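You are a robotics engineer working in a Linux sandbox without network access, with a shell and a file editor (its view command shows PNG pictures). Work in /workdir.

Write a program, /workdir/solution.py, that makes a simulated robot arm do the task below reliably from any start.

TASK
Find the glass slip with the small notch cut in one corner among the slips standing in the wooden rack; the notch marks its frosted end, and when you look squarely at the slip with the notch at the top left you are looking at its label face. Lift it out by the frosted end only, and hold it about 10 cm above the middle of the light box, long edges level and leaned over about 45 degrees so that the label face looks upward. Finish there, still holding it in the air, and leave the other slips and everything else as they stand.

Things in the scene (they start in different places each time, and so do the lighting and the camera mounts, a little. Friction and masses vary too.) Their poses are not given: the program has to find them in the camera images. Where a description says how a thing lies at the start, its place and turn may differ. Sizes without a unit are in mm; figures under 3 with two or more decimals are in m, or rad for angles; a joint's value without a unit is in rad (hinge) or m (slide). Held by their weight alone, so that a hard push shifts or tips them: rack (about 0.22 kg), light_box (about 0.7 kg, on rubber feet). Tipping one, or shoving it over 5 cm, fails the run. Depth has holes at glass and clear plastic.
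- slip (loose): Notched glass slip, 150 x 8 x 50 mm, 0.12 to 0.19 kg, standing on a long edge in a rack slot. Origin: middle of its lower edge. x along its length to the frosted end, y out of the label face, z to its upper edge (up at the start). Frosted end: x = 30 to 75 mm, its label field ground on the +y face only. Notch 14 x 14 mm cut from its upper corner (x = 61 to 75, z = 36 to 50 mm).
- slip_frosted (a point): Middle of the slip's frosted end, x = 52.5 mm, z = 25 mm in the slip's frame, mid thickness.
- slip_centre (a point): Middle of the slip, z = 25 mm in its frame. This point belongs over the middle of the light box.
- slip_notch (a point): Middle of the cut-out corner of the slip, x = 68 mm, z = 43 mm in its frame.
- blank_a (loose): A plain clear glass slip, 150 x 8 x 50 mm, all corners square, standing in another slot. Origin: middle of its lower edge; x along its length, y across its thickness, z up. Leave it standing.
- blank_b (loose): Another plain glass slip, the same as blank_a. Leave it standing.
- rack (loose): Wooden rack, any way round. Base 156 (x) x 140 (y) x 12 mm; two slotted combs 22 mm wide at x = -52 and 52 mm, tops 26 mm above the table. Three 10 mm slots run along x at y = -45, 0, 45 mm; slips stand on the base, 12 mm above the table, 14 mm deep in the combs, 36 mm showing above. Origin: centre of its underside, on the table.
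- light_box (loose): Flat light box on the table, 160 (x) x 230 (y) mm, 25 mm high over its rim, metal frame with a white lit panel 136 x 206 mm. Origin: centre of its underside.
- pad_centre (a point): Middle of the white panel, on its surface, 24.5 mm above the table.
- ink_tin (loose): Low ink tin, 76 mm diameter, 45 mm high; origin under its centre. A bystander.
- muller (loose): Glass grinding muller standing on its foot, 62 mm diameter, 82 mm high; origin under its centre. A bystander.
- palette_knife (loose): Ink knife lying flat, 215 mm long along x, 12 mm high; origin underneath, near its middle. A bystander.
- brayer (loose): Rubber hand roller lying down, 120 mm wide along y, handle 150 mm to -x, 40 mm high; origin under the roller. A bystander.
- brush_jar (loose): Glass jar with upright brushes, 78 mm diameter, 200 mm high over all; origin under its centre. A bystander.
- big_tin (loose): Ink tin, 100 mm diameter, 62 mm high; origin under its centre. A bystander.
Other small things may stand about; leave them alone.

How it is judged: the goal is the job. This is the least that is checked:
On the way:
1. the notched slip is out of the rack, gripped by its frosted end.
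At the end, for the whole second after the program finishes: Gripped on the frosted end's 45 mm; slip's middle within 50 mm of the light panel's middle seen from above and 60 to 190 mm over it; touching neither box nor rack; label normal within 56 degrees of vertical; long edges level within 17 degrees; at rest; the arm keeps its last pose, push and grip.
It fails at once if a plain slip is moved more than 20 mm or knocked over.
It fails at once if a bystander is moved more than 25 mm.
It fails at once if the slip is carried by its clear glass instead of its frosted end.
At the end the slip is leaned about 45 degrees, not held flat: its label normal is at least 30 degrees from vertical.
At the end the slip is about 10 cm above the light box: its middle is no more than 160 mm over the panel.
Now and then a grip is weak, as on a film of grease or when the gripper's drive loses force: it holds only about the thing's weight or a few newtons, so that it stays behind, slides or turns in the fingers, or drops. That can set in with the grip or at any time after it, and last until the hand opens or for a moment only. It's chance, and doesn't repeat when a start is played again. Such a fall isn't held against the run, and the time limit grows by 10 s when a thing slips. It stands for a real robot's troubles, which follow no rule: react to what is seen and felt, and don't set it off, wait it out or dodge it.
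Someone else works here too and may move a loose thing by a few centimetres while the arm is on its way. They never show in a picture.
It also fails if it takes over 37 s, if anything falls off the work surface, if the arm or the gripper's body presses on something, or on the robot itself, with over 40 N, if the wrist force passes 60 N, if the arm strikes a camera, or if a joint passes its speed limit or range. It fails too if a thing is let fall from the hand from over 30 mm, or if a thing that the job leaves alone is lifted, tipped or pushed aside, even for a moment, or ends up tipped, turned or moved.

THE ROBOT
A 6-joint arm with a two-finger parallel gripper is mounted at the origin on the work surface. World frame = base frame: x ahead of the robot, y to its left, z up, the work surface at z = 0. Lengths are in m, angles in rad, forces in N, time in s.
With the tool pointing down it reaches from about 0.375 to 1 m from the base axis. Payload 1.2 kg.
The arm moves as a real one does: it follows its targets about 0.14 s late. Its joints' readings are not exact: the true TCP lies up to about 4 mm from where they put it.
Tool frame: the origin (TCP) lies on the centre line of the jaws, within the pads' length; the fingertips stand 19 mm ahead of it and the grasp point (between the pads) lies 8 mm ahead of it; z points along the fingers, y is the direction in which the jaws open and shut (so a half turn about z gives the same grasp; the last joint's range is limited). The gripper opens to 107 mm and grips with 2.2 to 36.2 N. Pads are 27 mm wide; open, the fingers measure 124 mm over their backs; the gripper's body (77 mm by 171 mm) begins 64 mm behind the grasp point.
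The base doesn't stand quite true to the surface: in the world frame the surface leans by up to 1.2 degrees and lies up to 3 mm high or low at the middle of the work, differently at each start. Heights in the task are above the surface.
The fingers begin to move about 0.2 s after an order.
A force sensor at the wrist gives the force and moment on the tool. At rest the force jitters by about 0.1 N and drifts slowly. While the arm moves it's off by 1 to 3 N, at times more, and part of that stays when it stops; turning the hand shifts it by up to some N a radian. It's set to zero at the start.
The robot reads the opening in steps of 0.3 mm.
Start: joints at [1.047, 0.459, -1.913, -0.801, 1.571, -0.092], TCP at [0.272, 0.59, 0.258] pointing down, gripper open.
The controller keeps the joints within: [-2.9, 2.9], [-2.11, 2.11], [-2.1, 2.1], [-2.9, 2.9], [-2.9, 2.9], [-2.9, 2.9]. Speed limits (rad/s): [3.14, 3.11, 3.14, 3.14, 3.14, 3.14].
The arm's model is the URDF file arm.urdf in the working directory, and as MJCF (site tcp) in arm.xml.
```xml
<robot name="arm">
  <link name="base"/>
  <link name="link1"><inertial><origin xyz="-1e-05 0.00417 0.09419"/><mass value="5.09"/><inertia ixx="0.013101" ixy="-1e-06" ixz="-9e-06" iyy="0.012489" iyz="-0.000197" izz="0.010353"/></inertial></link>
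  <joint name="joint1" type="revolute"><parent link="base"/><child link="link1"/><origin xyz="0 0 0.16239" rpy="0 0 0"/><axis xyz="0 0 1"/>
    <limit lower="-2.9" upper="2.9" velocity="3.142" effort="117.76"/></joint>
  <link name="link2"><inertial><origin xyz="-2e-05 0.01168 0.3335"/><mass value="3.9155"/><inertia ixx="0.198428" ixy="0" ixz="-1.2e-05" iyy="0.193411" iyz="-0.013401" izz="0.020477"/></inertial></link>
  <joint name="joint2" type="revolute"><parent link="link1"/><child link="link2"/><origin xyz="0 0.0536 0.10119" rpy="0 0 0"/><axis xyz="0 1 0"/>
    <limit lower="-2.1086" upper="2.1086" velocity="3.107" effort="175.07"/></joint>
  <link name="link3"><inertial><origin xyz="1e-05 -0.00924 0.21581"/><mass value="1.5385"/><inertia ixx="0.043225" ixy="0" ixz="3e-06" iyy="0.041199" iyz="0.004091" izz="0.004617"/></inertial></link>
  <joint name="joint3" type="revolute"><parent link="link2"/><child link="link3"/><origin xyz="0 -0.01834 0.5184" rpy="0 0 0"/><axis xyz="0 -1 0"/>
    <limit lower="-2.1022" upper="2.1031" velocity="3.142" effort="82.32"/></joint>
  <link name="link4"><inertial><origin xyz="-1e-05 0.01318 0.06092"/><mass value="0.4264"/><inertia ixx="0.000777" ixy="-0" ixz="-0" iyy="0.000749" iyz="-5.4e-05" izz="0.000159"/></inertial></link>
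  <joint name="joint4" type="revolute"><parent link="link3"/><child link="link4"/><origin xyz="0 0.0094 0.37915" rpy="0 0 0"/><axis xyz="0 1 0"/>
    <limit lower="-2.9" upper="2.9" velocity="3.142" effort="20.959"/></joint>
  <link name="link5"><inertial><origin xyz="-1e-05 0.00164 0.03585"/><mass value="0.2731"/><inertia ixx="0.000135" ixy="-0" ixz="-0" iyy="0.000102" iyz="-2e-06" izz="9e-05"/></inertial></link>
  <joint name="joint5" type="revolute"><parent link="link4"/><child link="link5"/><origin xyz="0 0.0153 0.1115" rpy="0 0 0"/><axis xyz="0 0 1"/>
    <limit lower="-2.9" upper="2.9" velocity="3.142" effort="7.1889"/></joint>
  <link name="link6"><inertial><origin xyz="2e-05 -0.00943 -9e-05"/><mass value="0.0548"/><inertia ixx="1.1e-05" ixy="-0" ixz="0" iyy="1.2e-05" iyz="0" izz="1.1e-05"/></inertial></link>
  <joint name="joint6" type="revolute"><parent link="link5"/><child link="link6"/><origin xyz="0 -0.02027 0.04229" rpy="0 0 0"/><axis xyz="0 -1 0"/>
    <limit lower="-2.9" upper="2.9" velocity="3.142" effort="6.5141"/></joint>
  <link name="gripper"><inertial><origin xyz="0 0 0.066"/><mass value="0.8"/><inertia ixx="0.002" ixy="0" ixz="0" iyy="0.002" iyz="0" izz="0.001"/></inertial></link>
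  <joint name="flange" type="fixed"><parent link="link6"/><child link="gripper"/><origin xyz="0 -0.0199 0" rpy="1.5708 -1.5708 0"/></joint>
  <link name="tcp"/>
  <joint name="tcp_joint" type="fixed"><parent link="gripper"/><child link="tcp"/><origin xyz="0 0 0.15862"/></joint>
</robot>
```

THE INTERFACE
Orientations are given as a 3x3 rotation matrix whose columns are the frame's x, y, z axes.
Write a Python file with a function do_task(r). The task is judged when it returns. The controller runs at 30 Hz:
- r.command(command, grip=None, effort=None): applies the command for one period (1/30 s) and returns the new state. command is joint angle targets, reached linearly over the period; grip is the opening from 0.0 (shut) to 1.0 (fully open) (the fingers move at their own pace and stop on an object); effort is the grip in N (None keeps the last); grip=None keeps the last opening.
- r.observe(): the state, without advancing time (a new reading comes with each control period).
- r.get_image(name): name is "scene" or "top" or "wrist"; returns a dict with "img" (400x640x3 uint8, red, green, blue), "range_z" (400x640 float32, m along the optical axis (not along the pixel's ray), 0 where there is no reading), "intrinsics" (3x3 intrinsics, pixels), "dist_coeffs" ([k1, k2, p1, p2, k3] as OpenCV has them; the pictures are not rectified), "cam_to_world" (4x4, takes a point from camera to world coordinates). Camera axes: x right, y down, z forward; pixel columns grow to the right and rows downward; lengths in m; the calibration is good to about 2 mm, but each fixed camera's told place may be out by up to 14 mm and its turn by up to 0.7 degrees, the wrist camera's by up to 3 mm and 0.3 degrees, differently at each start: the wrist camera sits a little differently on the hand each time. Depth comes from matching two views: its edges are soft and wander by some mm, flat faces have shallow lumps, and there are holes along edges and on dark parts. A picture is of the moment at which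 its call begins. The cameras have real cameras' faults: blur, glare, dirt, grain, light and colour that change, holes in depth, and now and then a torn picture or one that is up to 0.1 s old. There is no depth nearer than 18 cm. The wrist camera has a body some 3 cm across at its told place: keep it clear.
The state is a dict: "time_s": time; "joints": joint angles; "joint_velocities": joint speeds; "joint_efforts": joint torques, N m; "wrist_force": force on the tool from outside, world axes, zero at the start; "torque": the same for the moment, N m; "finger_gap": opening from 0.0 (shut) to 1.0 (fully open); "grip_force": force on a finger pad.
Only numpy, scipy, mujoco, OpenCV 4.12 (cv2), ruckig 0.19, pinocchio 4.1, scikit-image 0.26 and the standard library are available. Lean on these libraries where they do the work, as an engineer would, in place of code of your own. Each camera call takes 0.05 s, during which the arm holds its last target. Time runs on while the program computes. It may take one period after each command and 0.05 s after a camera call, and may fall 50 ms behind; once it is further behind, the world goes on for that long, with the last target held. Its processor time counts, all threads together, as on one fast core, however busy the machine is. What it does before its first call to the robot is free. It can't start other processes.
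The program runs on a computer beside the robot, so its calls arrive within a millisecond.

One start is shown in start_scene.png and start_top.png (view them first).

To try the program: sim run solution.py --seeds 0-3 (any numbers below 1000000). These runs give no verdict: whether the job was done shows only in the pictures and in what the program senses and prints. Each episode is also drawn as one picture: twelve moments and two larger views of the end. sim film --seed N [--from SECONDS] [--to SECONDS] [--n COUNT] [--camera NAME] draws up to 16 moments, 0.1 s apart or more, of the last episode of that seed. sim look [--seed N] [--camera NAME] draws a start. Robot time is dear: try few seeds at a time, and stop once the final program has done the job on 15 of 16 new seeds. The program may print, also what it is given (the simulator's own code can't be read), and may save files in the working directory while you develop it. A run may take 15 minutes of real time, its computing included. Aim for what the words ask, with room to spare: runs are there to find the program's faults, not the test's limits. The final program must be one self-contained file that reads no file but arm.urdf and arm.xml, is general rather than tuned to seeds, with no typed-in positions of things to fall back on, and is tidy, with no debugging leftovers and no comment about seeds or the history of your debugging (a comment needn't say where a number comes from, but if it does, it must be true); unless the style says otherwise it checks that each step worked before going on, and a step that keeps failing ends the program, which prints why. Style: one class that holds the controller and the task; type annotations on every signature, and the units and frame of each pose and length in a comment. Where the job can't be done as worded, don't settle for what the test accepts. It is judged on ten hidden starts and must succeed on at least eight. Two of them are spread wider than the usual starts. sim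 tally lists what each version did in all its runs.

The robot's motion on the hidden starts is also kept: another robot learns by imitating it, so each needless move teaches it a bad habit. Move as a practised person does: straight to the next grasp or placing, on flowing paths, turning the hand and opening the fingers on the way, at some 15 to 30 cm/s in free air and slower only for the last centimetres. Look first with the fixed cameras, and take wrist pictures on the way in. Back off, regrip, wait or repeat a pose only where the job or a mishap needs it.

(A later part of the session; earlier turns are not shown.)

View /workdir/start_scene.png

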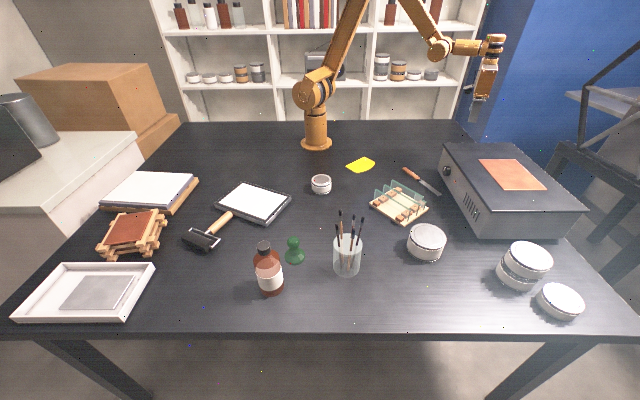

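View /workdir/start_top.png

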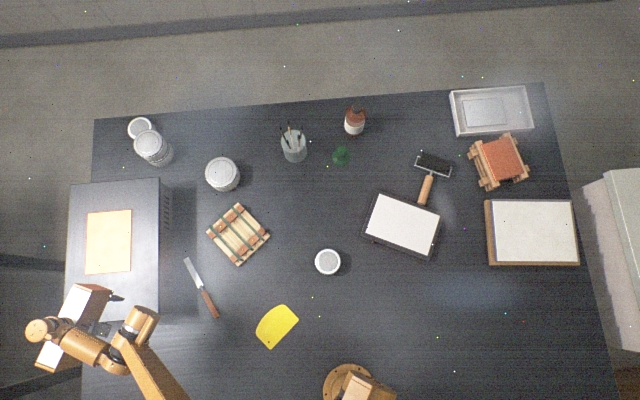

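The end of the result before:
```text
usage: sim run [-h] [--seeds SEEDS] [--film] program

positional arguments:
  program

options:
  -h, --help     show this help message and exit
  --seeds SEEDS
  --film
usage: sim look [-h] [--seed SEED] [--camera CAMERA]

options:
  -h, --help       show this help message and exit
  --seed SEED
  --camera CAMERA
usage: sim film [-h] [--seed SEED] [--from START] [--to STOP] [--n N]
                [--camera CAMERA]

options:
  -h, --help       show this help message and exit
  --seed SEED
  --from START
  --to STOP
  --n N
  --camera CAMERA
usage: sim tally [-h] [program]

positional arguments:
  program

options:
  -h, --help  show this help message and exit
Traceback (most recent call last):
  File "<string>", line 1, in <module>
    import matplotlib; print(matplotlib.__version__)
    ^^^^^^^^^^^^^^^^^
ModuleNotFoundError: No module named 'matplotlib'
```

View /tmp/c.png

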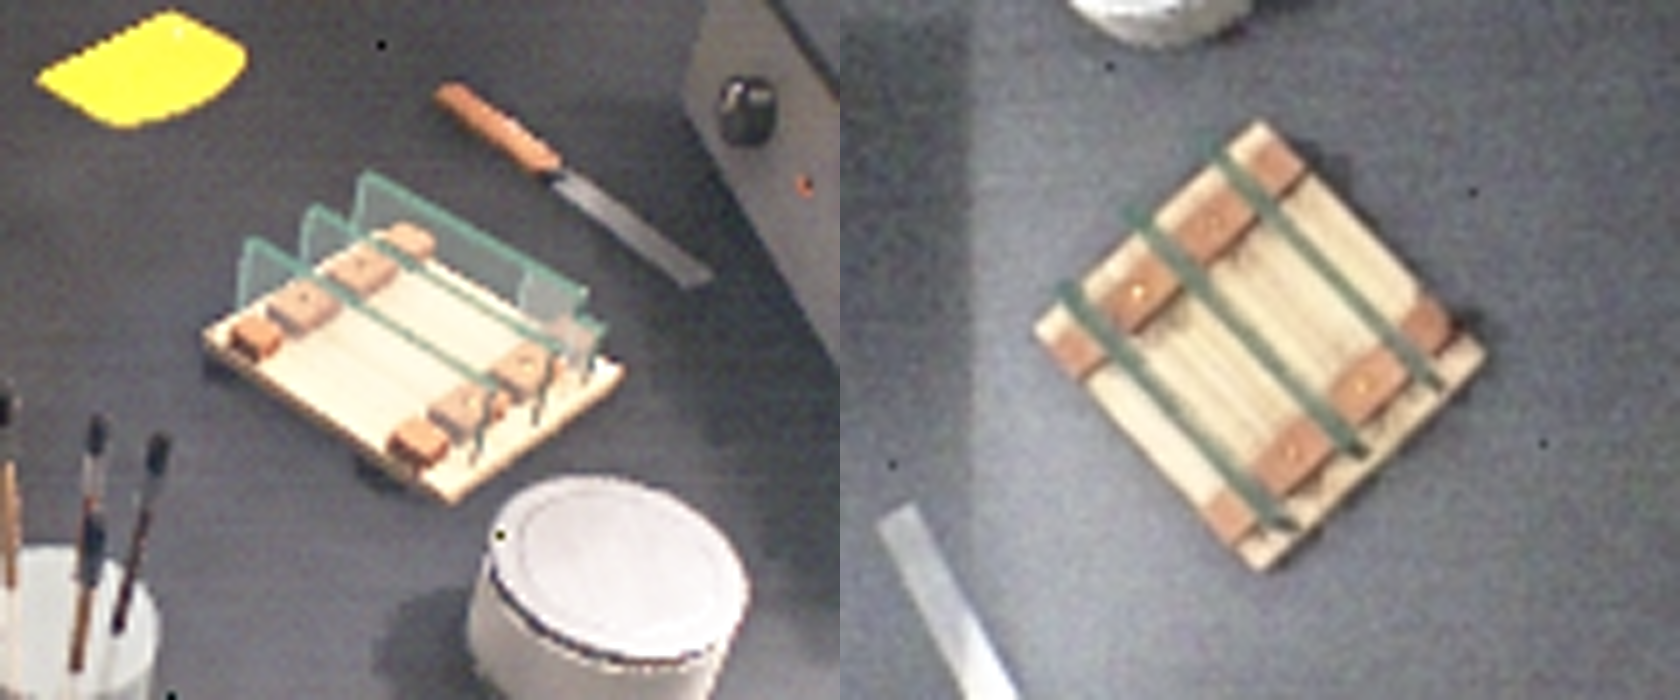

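```bash
cd /workdir; mkdir -p dev data; cat > dev/grab.py <<'E'
import pickle, os, numpy as np
def do_task(r):
    d={'state':r.observe()}
    for n in ('scene','top','wrist'):
        d[n]=[r.get_image(n) for _ in range(3 if n!='wrist' else 1)]
    tag='%d'%int(abs(d['top'][0]['cam_to_world'][0][3])*1e7)
    pickle.dump(d,open(f'/workdir/data/g_{tag}.pkl','wb'))
    print('TAG',tag)
    np.set_printoptions(precision=3,suppress=True)
E
time sim run dev/grab.py --seeds 0-7; ls data pics
```

```text
seed 0: ran (1.65 s)
  peaks (forces smoothed over 0.04 s; joint_speed as a share of its limit): {'wrist_N': 0.01, 'joint_speed': 0.0}
  printed:
    TAG 3080746
seed 1: ran (1.65 s)
  peaks (forces smoothed over 0.04 s; joint_speed as a share of its limit): {'wrist_N': 0.01, 'joint_speed': 0.0}
  printed:
    TAG 3011952
seed 2: ran (1.65 s)
  peaks (forces smoothed over 0.04 s; joint_speed as a share of its limit): {'wrist_N': 0.03, 'joint_speed': 0.0}
  printed:
    TAG 2941952
seed 3: ran (1.65 s)
  peaks (forces smoothed over 0.04 s; joint_speed as a share of its limit): {'wrist_N': 0.02, 'joint_speed': 0.0}
  printed:
    TAG 2855230
seed 4: ran (1.65 s)
  peaks (forces smoothed over 0.04 s; joint_speed as a share of its limit): {'wrist_N': 0.02, 'joint_speed': 0.0}
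  printed:
    TAG 2978143
seed 5: ran (1.65 s)
  peaks (forces smoothed over 0.04 s; joint_speed as a share of its limit): {'wrist_N': 0.02, 'joint_speed': 0.0}
  printed:
    TAG 2948095
seed 6: ran (1.65 s)
  peaks (forces smoothed over 0.04 s; joint_speed as a share of its limit): {'wrist_N': 0.01, 'joint_speed': 0.0}
  printed:
    TAG 3359911
seed 7: ran (1.65 s)
  peaks (forces smoothed over 0.04 s; joint_speed as a share of its limit): {'wrist_N': 0.02, 'joint_speed': 0.0}
  printed:
    TAG 2633310
8 run
data:
g_2633310.pkl
g_2855230.pkl
g_2941952.pkl
g_2948095.pkl
g_2978143.pkl
g_3011952.pkl
g_3080746.pkl
g_3359911.pkl

pics:

real	0m13.899s
user	0m0.025s
sys	0m0.008s
```

```bash
cd /workdir; i=0; for t in 3080746 3011952 2941952 2855230 2978143 2948095 3359911 2633310; do mv data/g_$t.pkl data/s$i.pkl; i=$((i+1)); done
cat > dev/v.py <<'E'
import pickle,cv2,numpy as np
np.set_printoptions(precision=4,suppress=True)
D=[pickle.load(open(f'data/s{i}.pkl','rb')) for i in range(8)]
print(D[0]['state'])
for n in ('scene','top','wrist'):
    for d in D[:2]:
        c=d[n][0]; print(n,c['intrinsics'],c['dist_coeffs'],c['cam_to_world'],sep='\n')
    ims=[d[n][0]['img'][...,::-1] for d in D]
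    z=D[0][n][0]['range_z']; ims.append(cv2.applyColorMap(np.clip(z/2*255,0,255).astype('u1'),cv2.COLORMAP_TURBO))
    cv2.imwrite(f'/tmp/{n}.png',np.vstack([np.hstack(ims[i:i+3]) for i in (0,3,6)]))
import mujoco
m=mujoco.MjModel.from_xml_path('arm.xml');dd=mujoco.MjData(m)
for d in D[:3]:
    dd.qpos[:]=d['state']['joints'];mujoco.mj_kinematics(m,dd)
    T=np.eye(4);T[:3,:3]=dd.site_xmat[0].reshape(3,3);T[:3,3]=dd.site_xpos[0]
    print(T,np.linalg.inv(T)@d['wrist'][0]['cam_to_world'],sep='\n')
E
python dev/v.py
```

View /tmp/top.png

View /tmp/scene.png

View /tmp/wrist.png

```text
{'time_s': 0.0, 'joints': array([ 1.0466,  0.4591, -1.9133, -0.8   ,  1.5708, -0.0924]), 'joint_velocities': array([ 0.0004, -0.0002, -0.0009, -0.0008, -0.0003,  0.0003]), 'joint_efforts': array([ -0.0731, -20.8994,   8.1734,  -1.9679,  -0.0146,   0.0077]), 'wrist_force': array([0., 0., 0.]), 'torque': array([-0.0001, -0.0011,  0.0007]), 'grip_force': 0.0, 'finger_gap': 1.000309104533533}
scene
[[274.    0.  319.5]
 [  0.  274.  199.5]
 [  0.    0.    1. ]]
[-0.0076  0.0103  0.      0.      0.    ]
[[-0.0003  0.637  -0.7709  1.2621]
 [ 0.9998  0.0174  0.014   0.0312]
 [ 0.0223 -0.7707 -0.6369  0.6618]
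 [ 0.      0.      0.      1.    ]]
scene
[[274.    0.  319.5]
 [  0.  274.  199.5]
 [  0.    0.    1. ]]
[-0.0076  0.0103  0.      0.      0.    ]
[[ 0.0369  0.6056 -0.7949  1.2782]
 [ 0.9993 -0.0147  0.0352  0.0202]
 [ 0.0096 -0.7957 -0.6057  0.6013]
 [ 0.      0.      0.      1.    ]]
top
[[392.7    0.   324.58]
 [  0.   392.06 202.39]
 [  0.     0.     1.  ]]
[-0.054   0.0604 -0.0001  0.0004 -0.0197]
[[-0.0299 -0.9774  0.2091  0.3081]
 [-0.9995  0.0321  0.0073  0.0192]
 [-0.0139 -0.2088 -0.9779  1.2506]
 [ 0.      0.      0.      1.    ]]
top
[[392.7    0.   324.58]
 [  0.   392.06 202.39]
 [  0.     0.     1.  ]]
[-0.054   0.0604 -0.0001  0.0004 -0.0197]
[[-0.0386 -0.9788  0.2012  0.3012]
 [-0.9992  0.0404  0.005   0.0481]
 [-0.0131 -0.2009 -0.9795  1.2669]
 [ 0.      0.      0.      1.    ]]
wrist
[[485.    0.  310.5]
 [  0.  485.  179. ]
 [  0.    0.    1. ]]
[ 0.16 -0.22  0.    0.    0.  ]
[[ 0.908  -0.4043 -0.1104  0.3171]
 [-0.4191 -0.8757 -0.2399  0.6491]
 [ 0.0003  0.2641 -0.9645  0.3951]
 [ 0.      0.      0.      1.    ]]
wrist
[[485.    0.  310.5]
 [  0.  485.  179. ]
 [  0.    0.    1. ]]
[ 0.16 -0.22  0.    0.    0.  ]
[[ 0.908  -0.4043 -0.1101  0.317 ]
 [-0.4191 -0.8758 -0.2394  0.649 ]
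 [ 0.0004  0.2635 -0.9647  0.3956]
 [ 0.      0.      0.      1.    ]]
[[ 0.4185  0.9082 -0.0008  0.2719]
 [ 0.9082 -0.4185 -0.0013  0.5901]
 [-0.0015 -0.0002 -1.      0.2569]
 [ 0.      0.      0.      1.    ]]
[[-0.0006 -0.9649 -0.2626  0.0723]
 [ 1.     -0.0007  0.0003  0.0163]
 [-0.0005 -0.2626  0.9649 -0.1384]
 [ 0.      0.      0.      1.    ]]
[[ 0.4185  0.9082 -0.0005  0.2719]
 [ 0.9082 -0.4185 -0.0008  0.5901]
 [-0.001  -0.0001 -1.      0.2572]
 [ 0.      0.      0.      1.    ]]
[[-0.0006 -0.9649 -0.2626  0.0723]
 [ 1.     -0.0007  0.0003  0.0163]
 [-0.0005 -0.2626  0.9649 -0.1384]
 [ 0.      0.      0.      1.    ]]
[[ 0.4185  0.9082 -0.0008  0.2719]
 [ 0.9082 -0.4185 -0.0014  0.5901]
 [-0.0016 -0.0002 -1.      0.2569]
 [ 0.      0.      0.      1.    ]]
[[-0.0006 -0.9649 -0.2626  0.0723]
 [ 1.     -0.0007  0.0003  0.0163]
 [-0.0005 -0.2626  0.9649 -0.1384]
 [ 0.      0.      0.      1.    ]]
```

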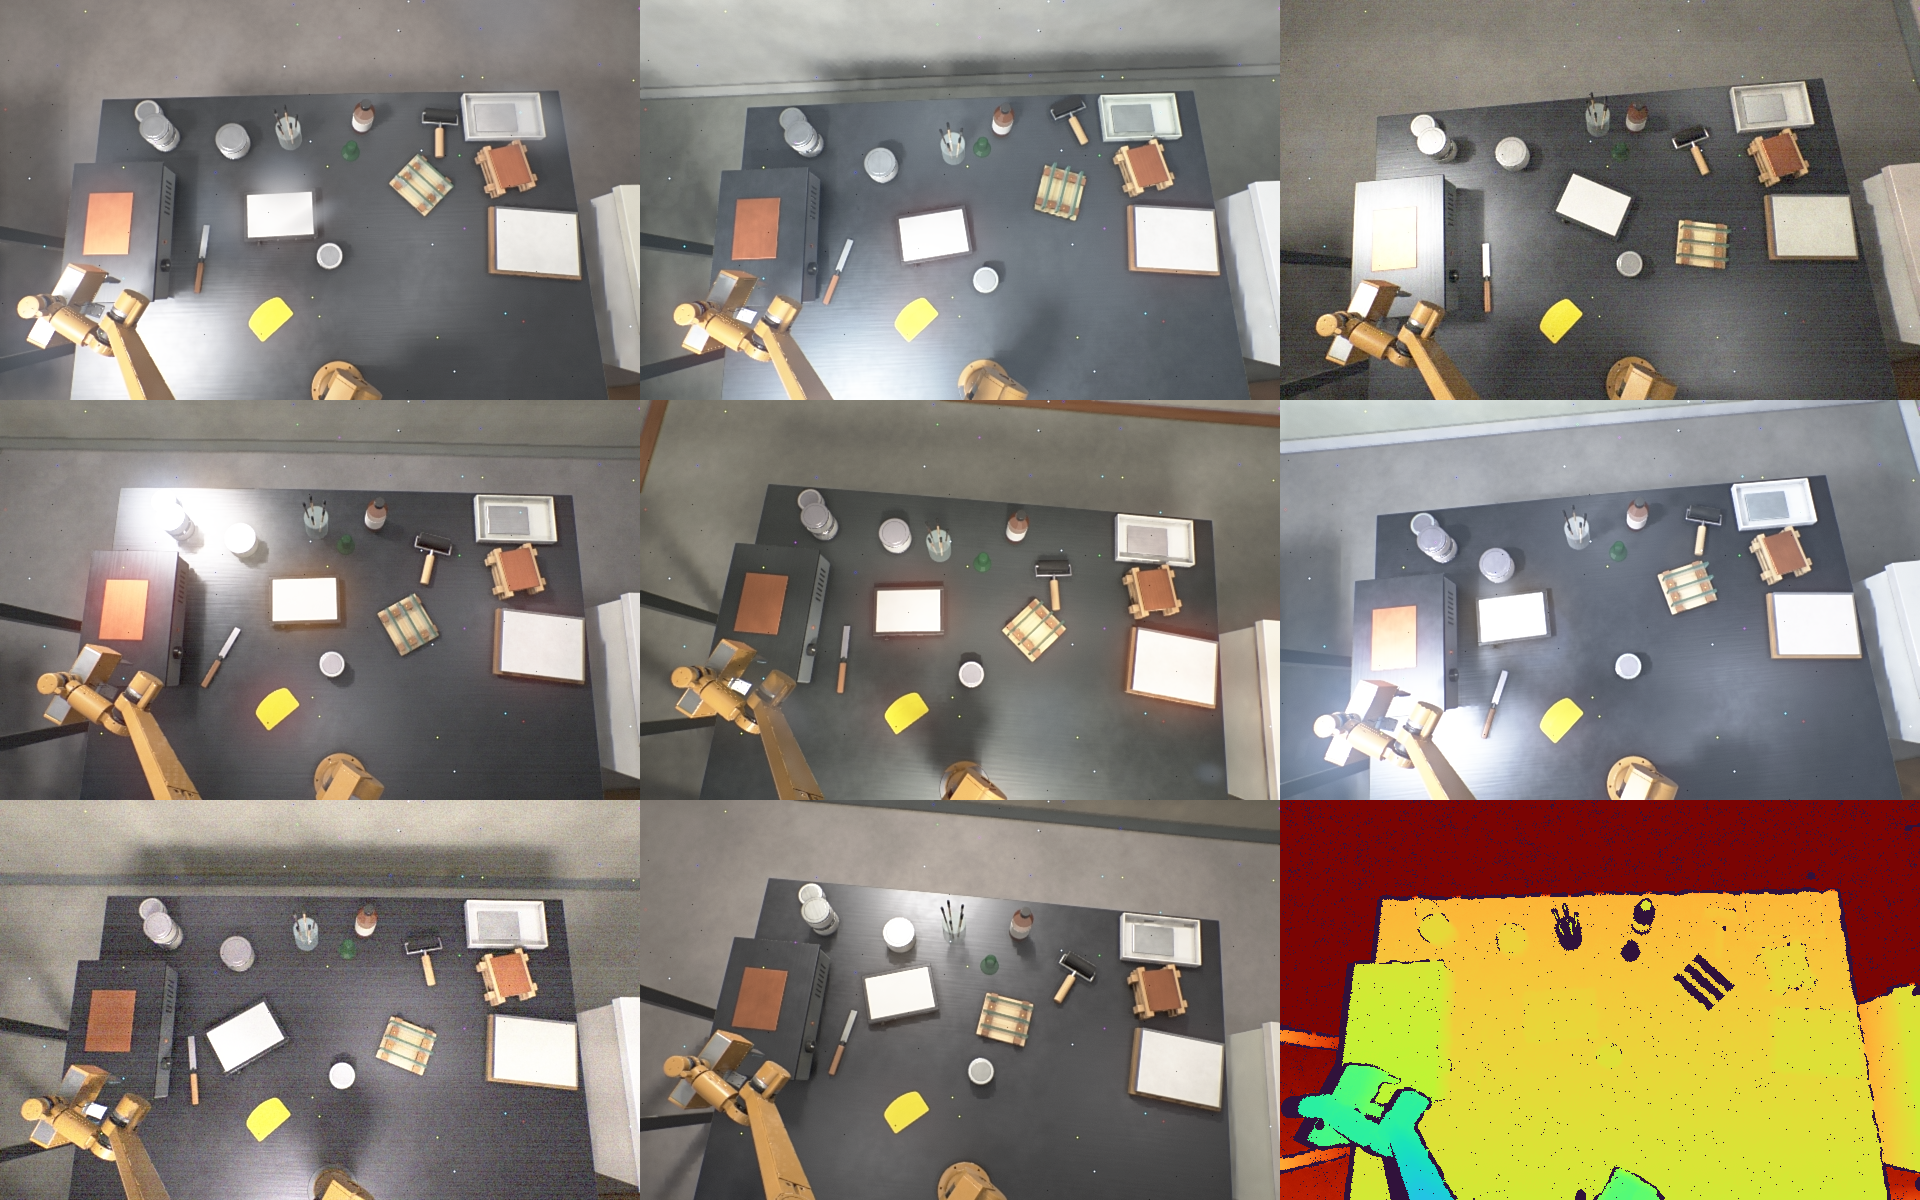

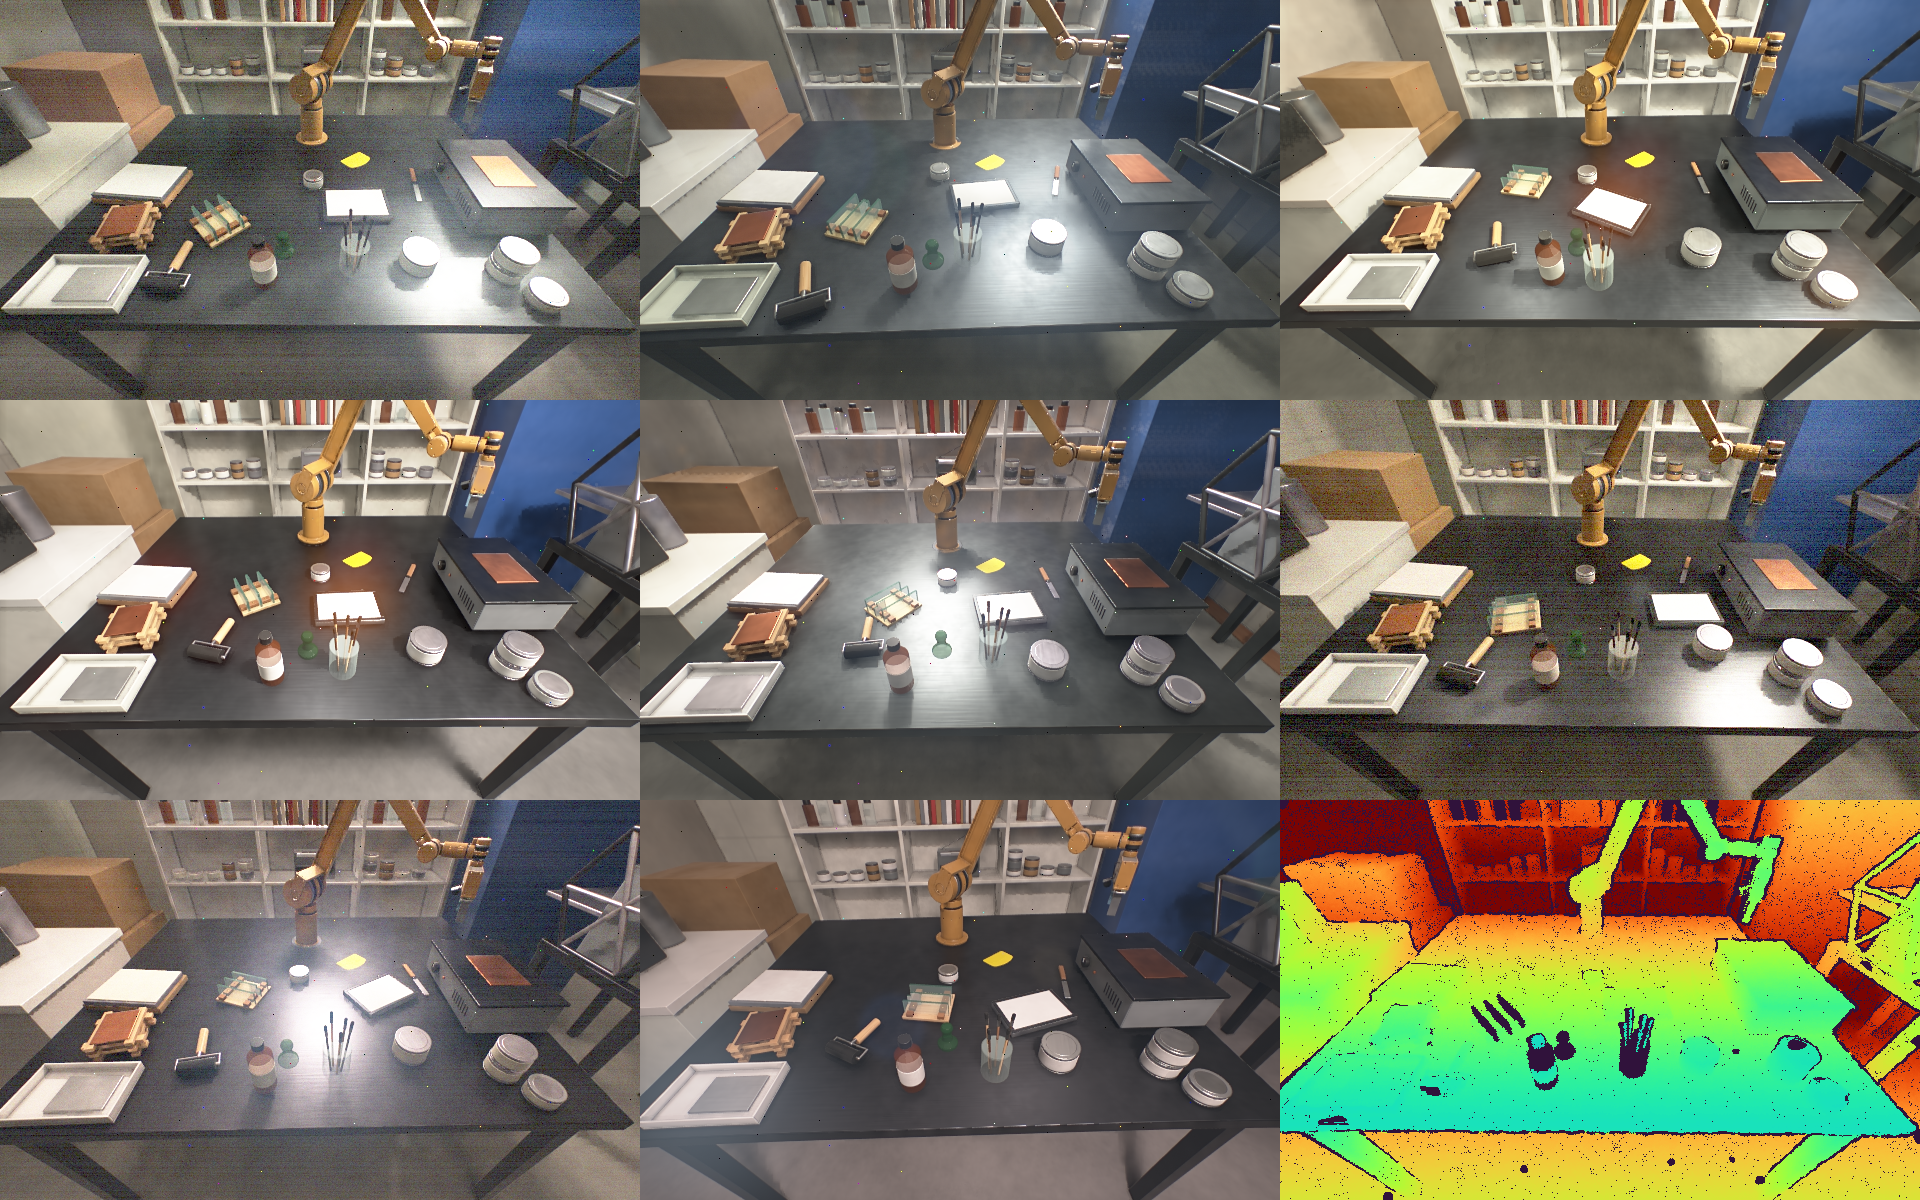

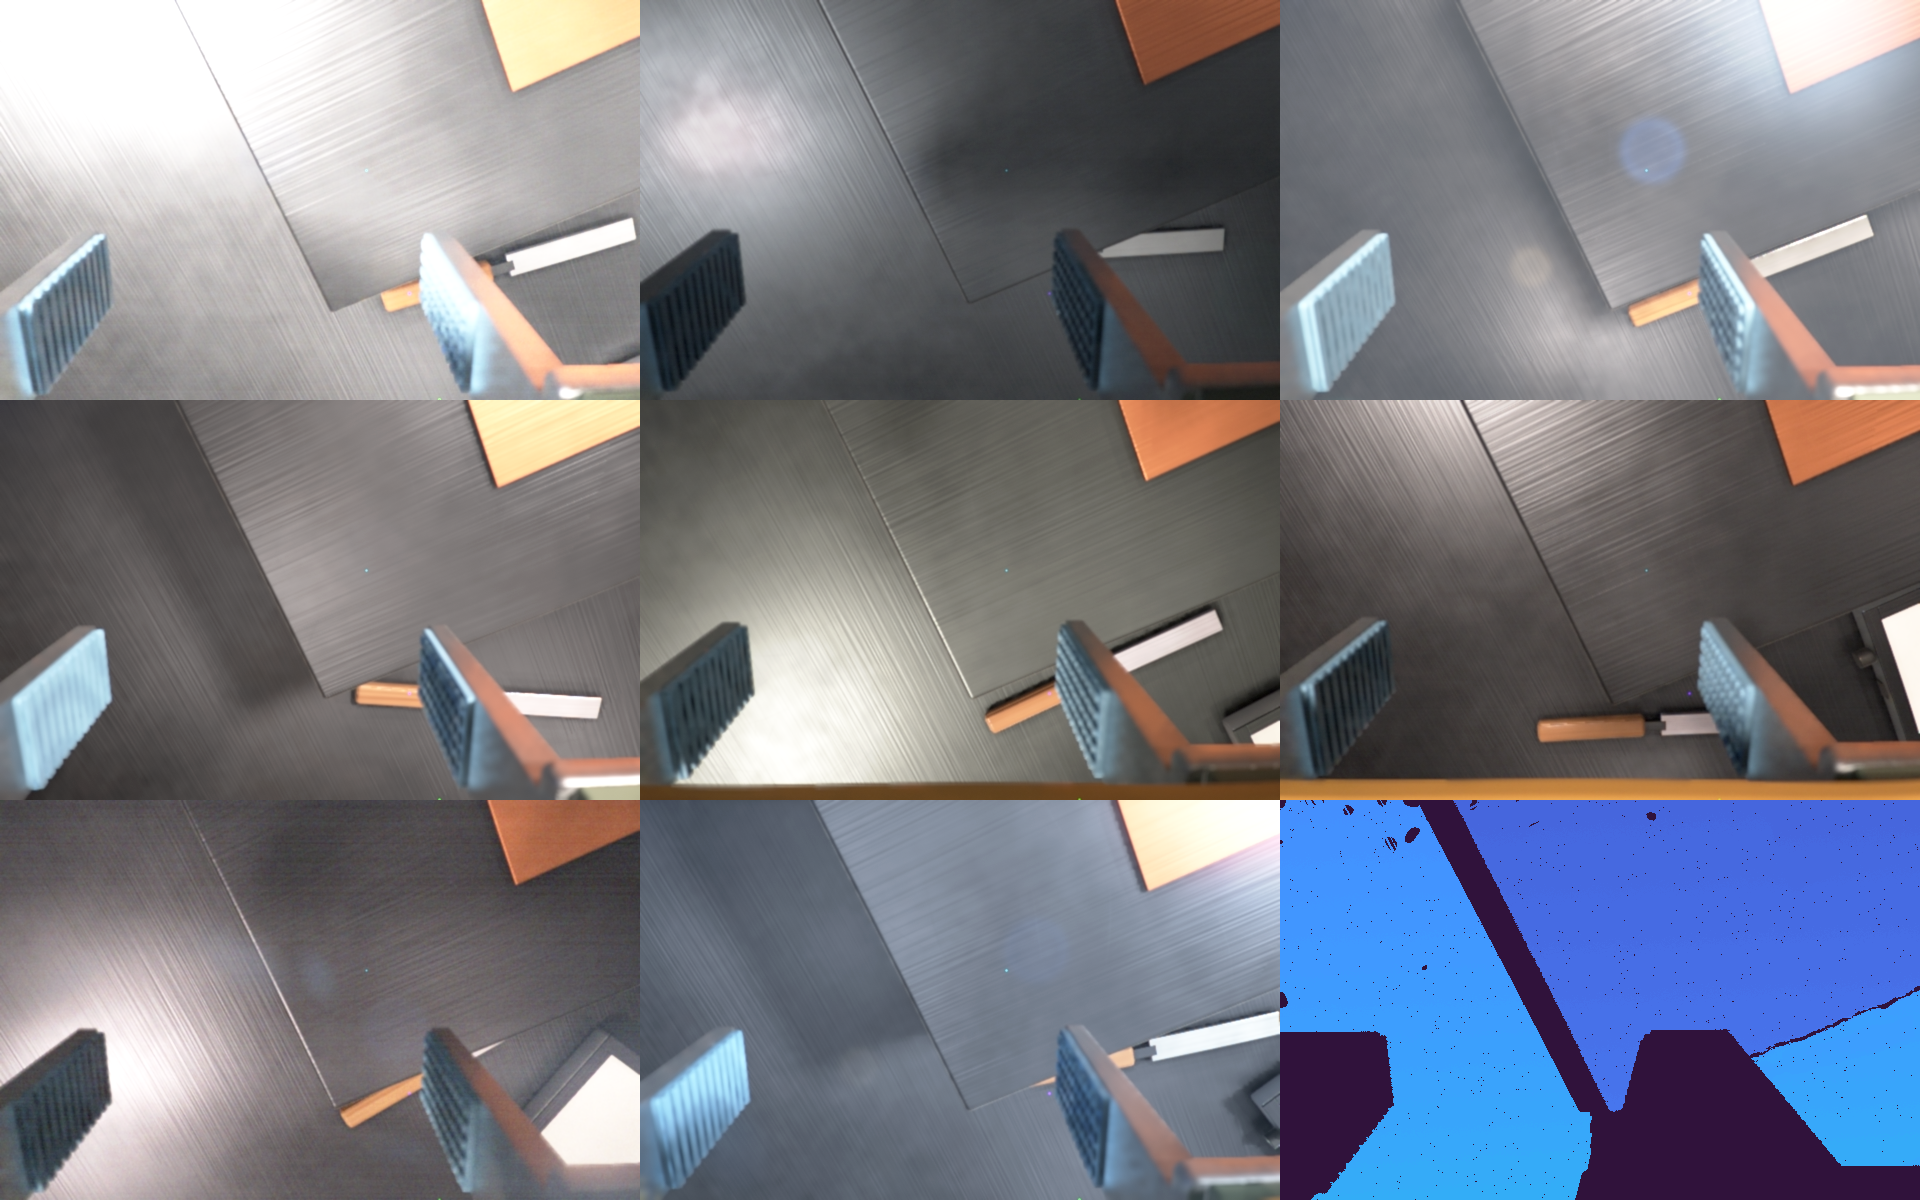

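```bash
cd /workdir; cat > dev/v2.py <<'E'
import pickle,cv2,numpy as np
D=[pickle.load(open(f'data/s{i}.pkl','rb')) for i in range(8)]
tp=[(421,185),(421,192),(422,245),(408,225),(395,229),(407,187),(407,245),(365,219)]
sp=[(220,222),(217,220),(246,183),(255,195),(253,205),(235,212),(244,192),(289,204)]
rows=[]
for d,t,s in zip(D,tp,sp):
    row=[]
    for n,(x,y) in (('top',t),('scene',s)):
        im=np.mean([c['img'][...,::-1] for c in d[n]],0).astype('u1')
        h=(np.mean([c['range_z']>0 for c in d[n]],0)*255).astype('u1')
        row.append(cv2.resize(im[y-38:y+38,x-40:x+40],None,fx=6,fy=6,interpolation=cv2.INTER_CUBIC))
        row.append(cv2.resize(np.dstack([h]*3)[y-38:y+38,x-40:x+40],None,fx=6,fy=6,interpolation=cv2.INTER_NEAREST))
    rows.append(np.hstack(row))
cv2.imwrite('/tmp/a.png',np.vstack(rows[:4]));cv2.imwrite('/tmp/b.png',np.vstack(rows[4:]))
E
python dev/v2.py
```

View /tmp/a.png

View /tmp/b.png

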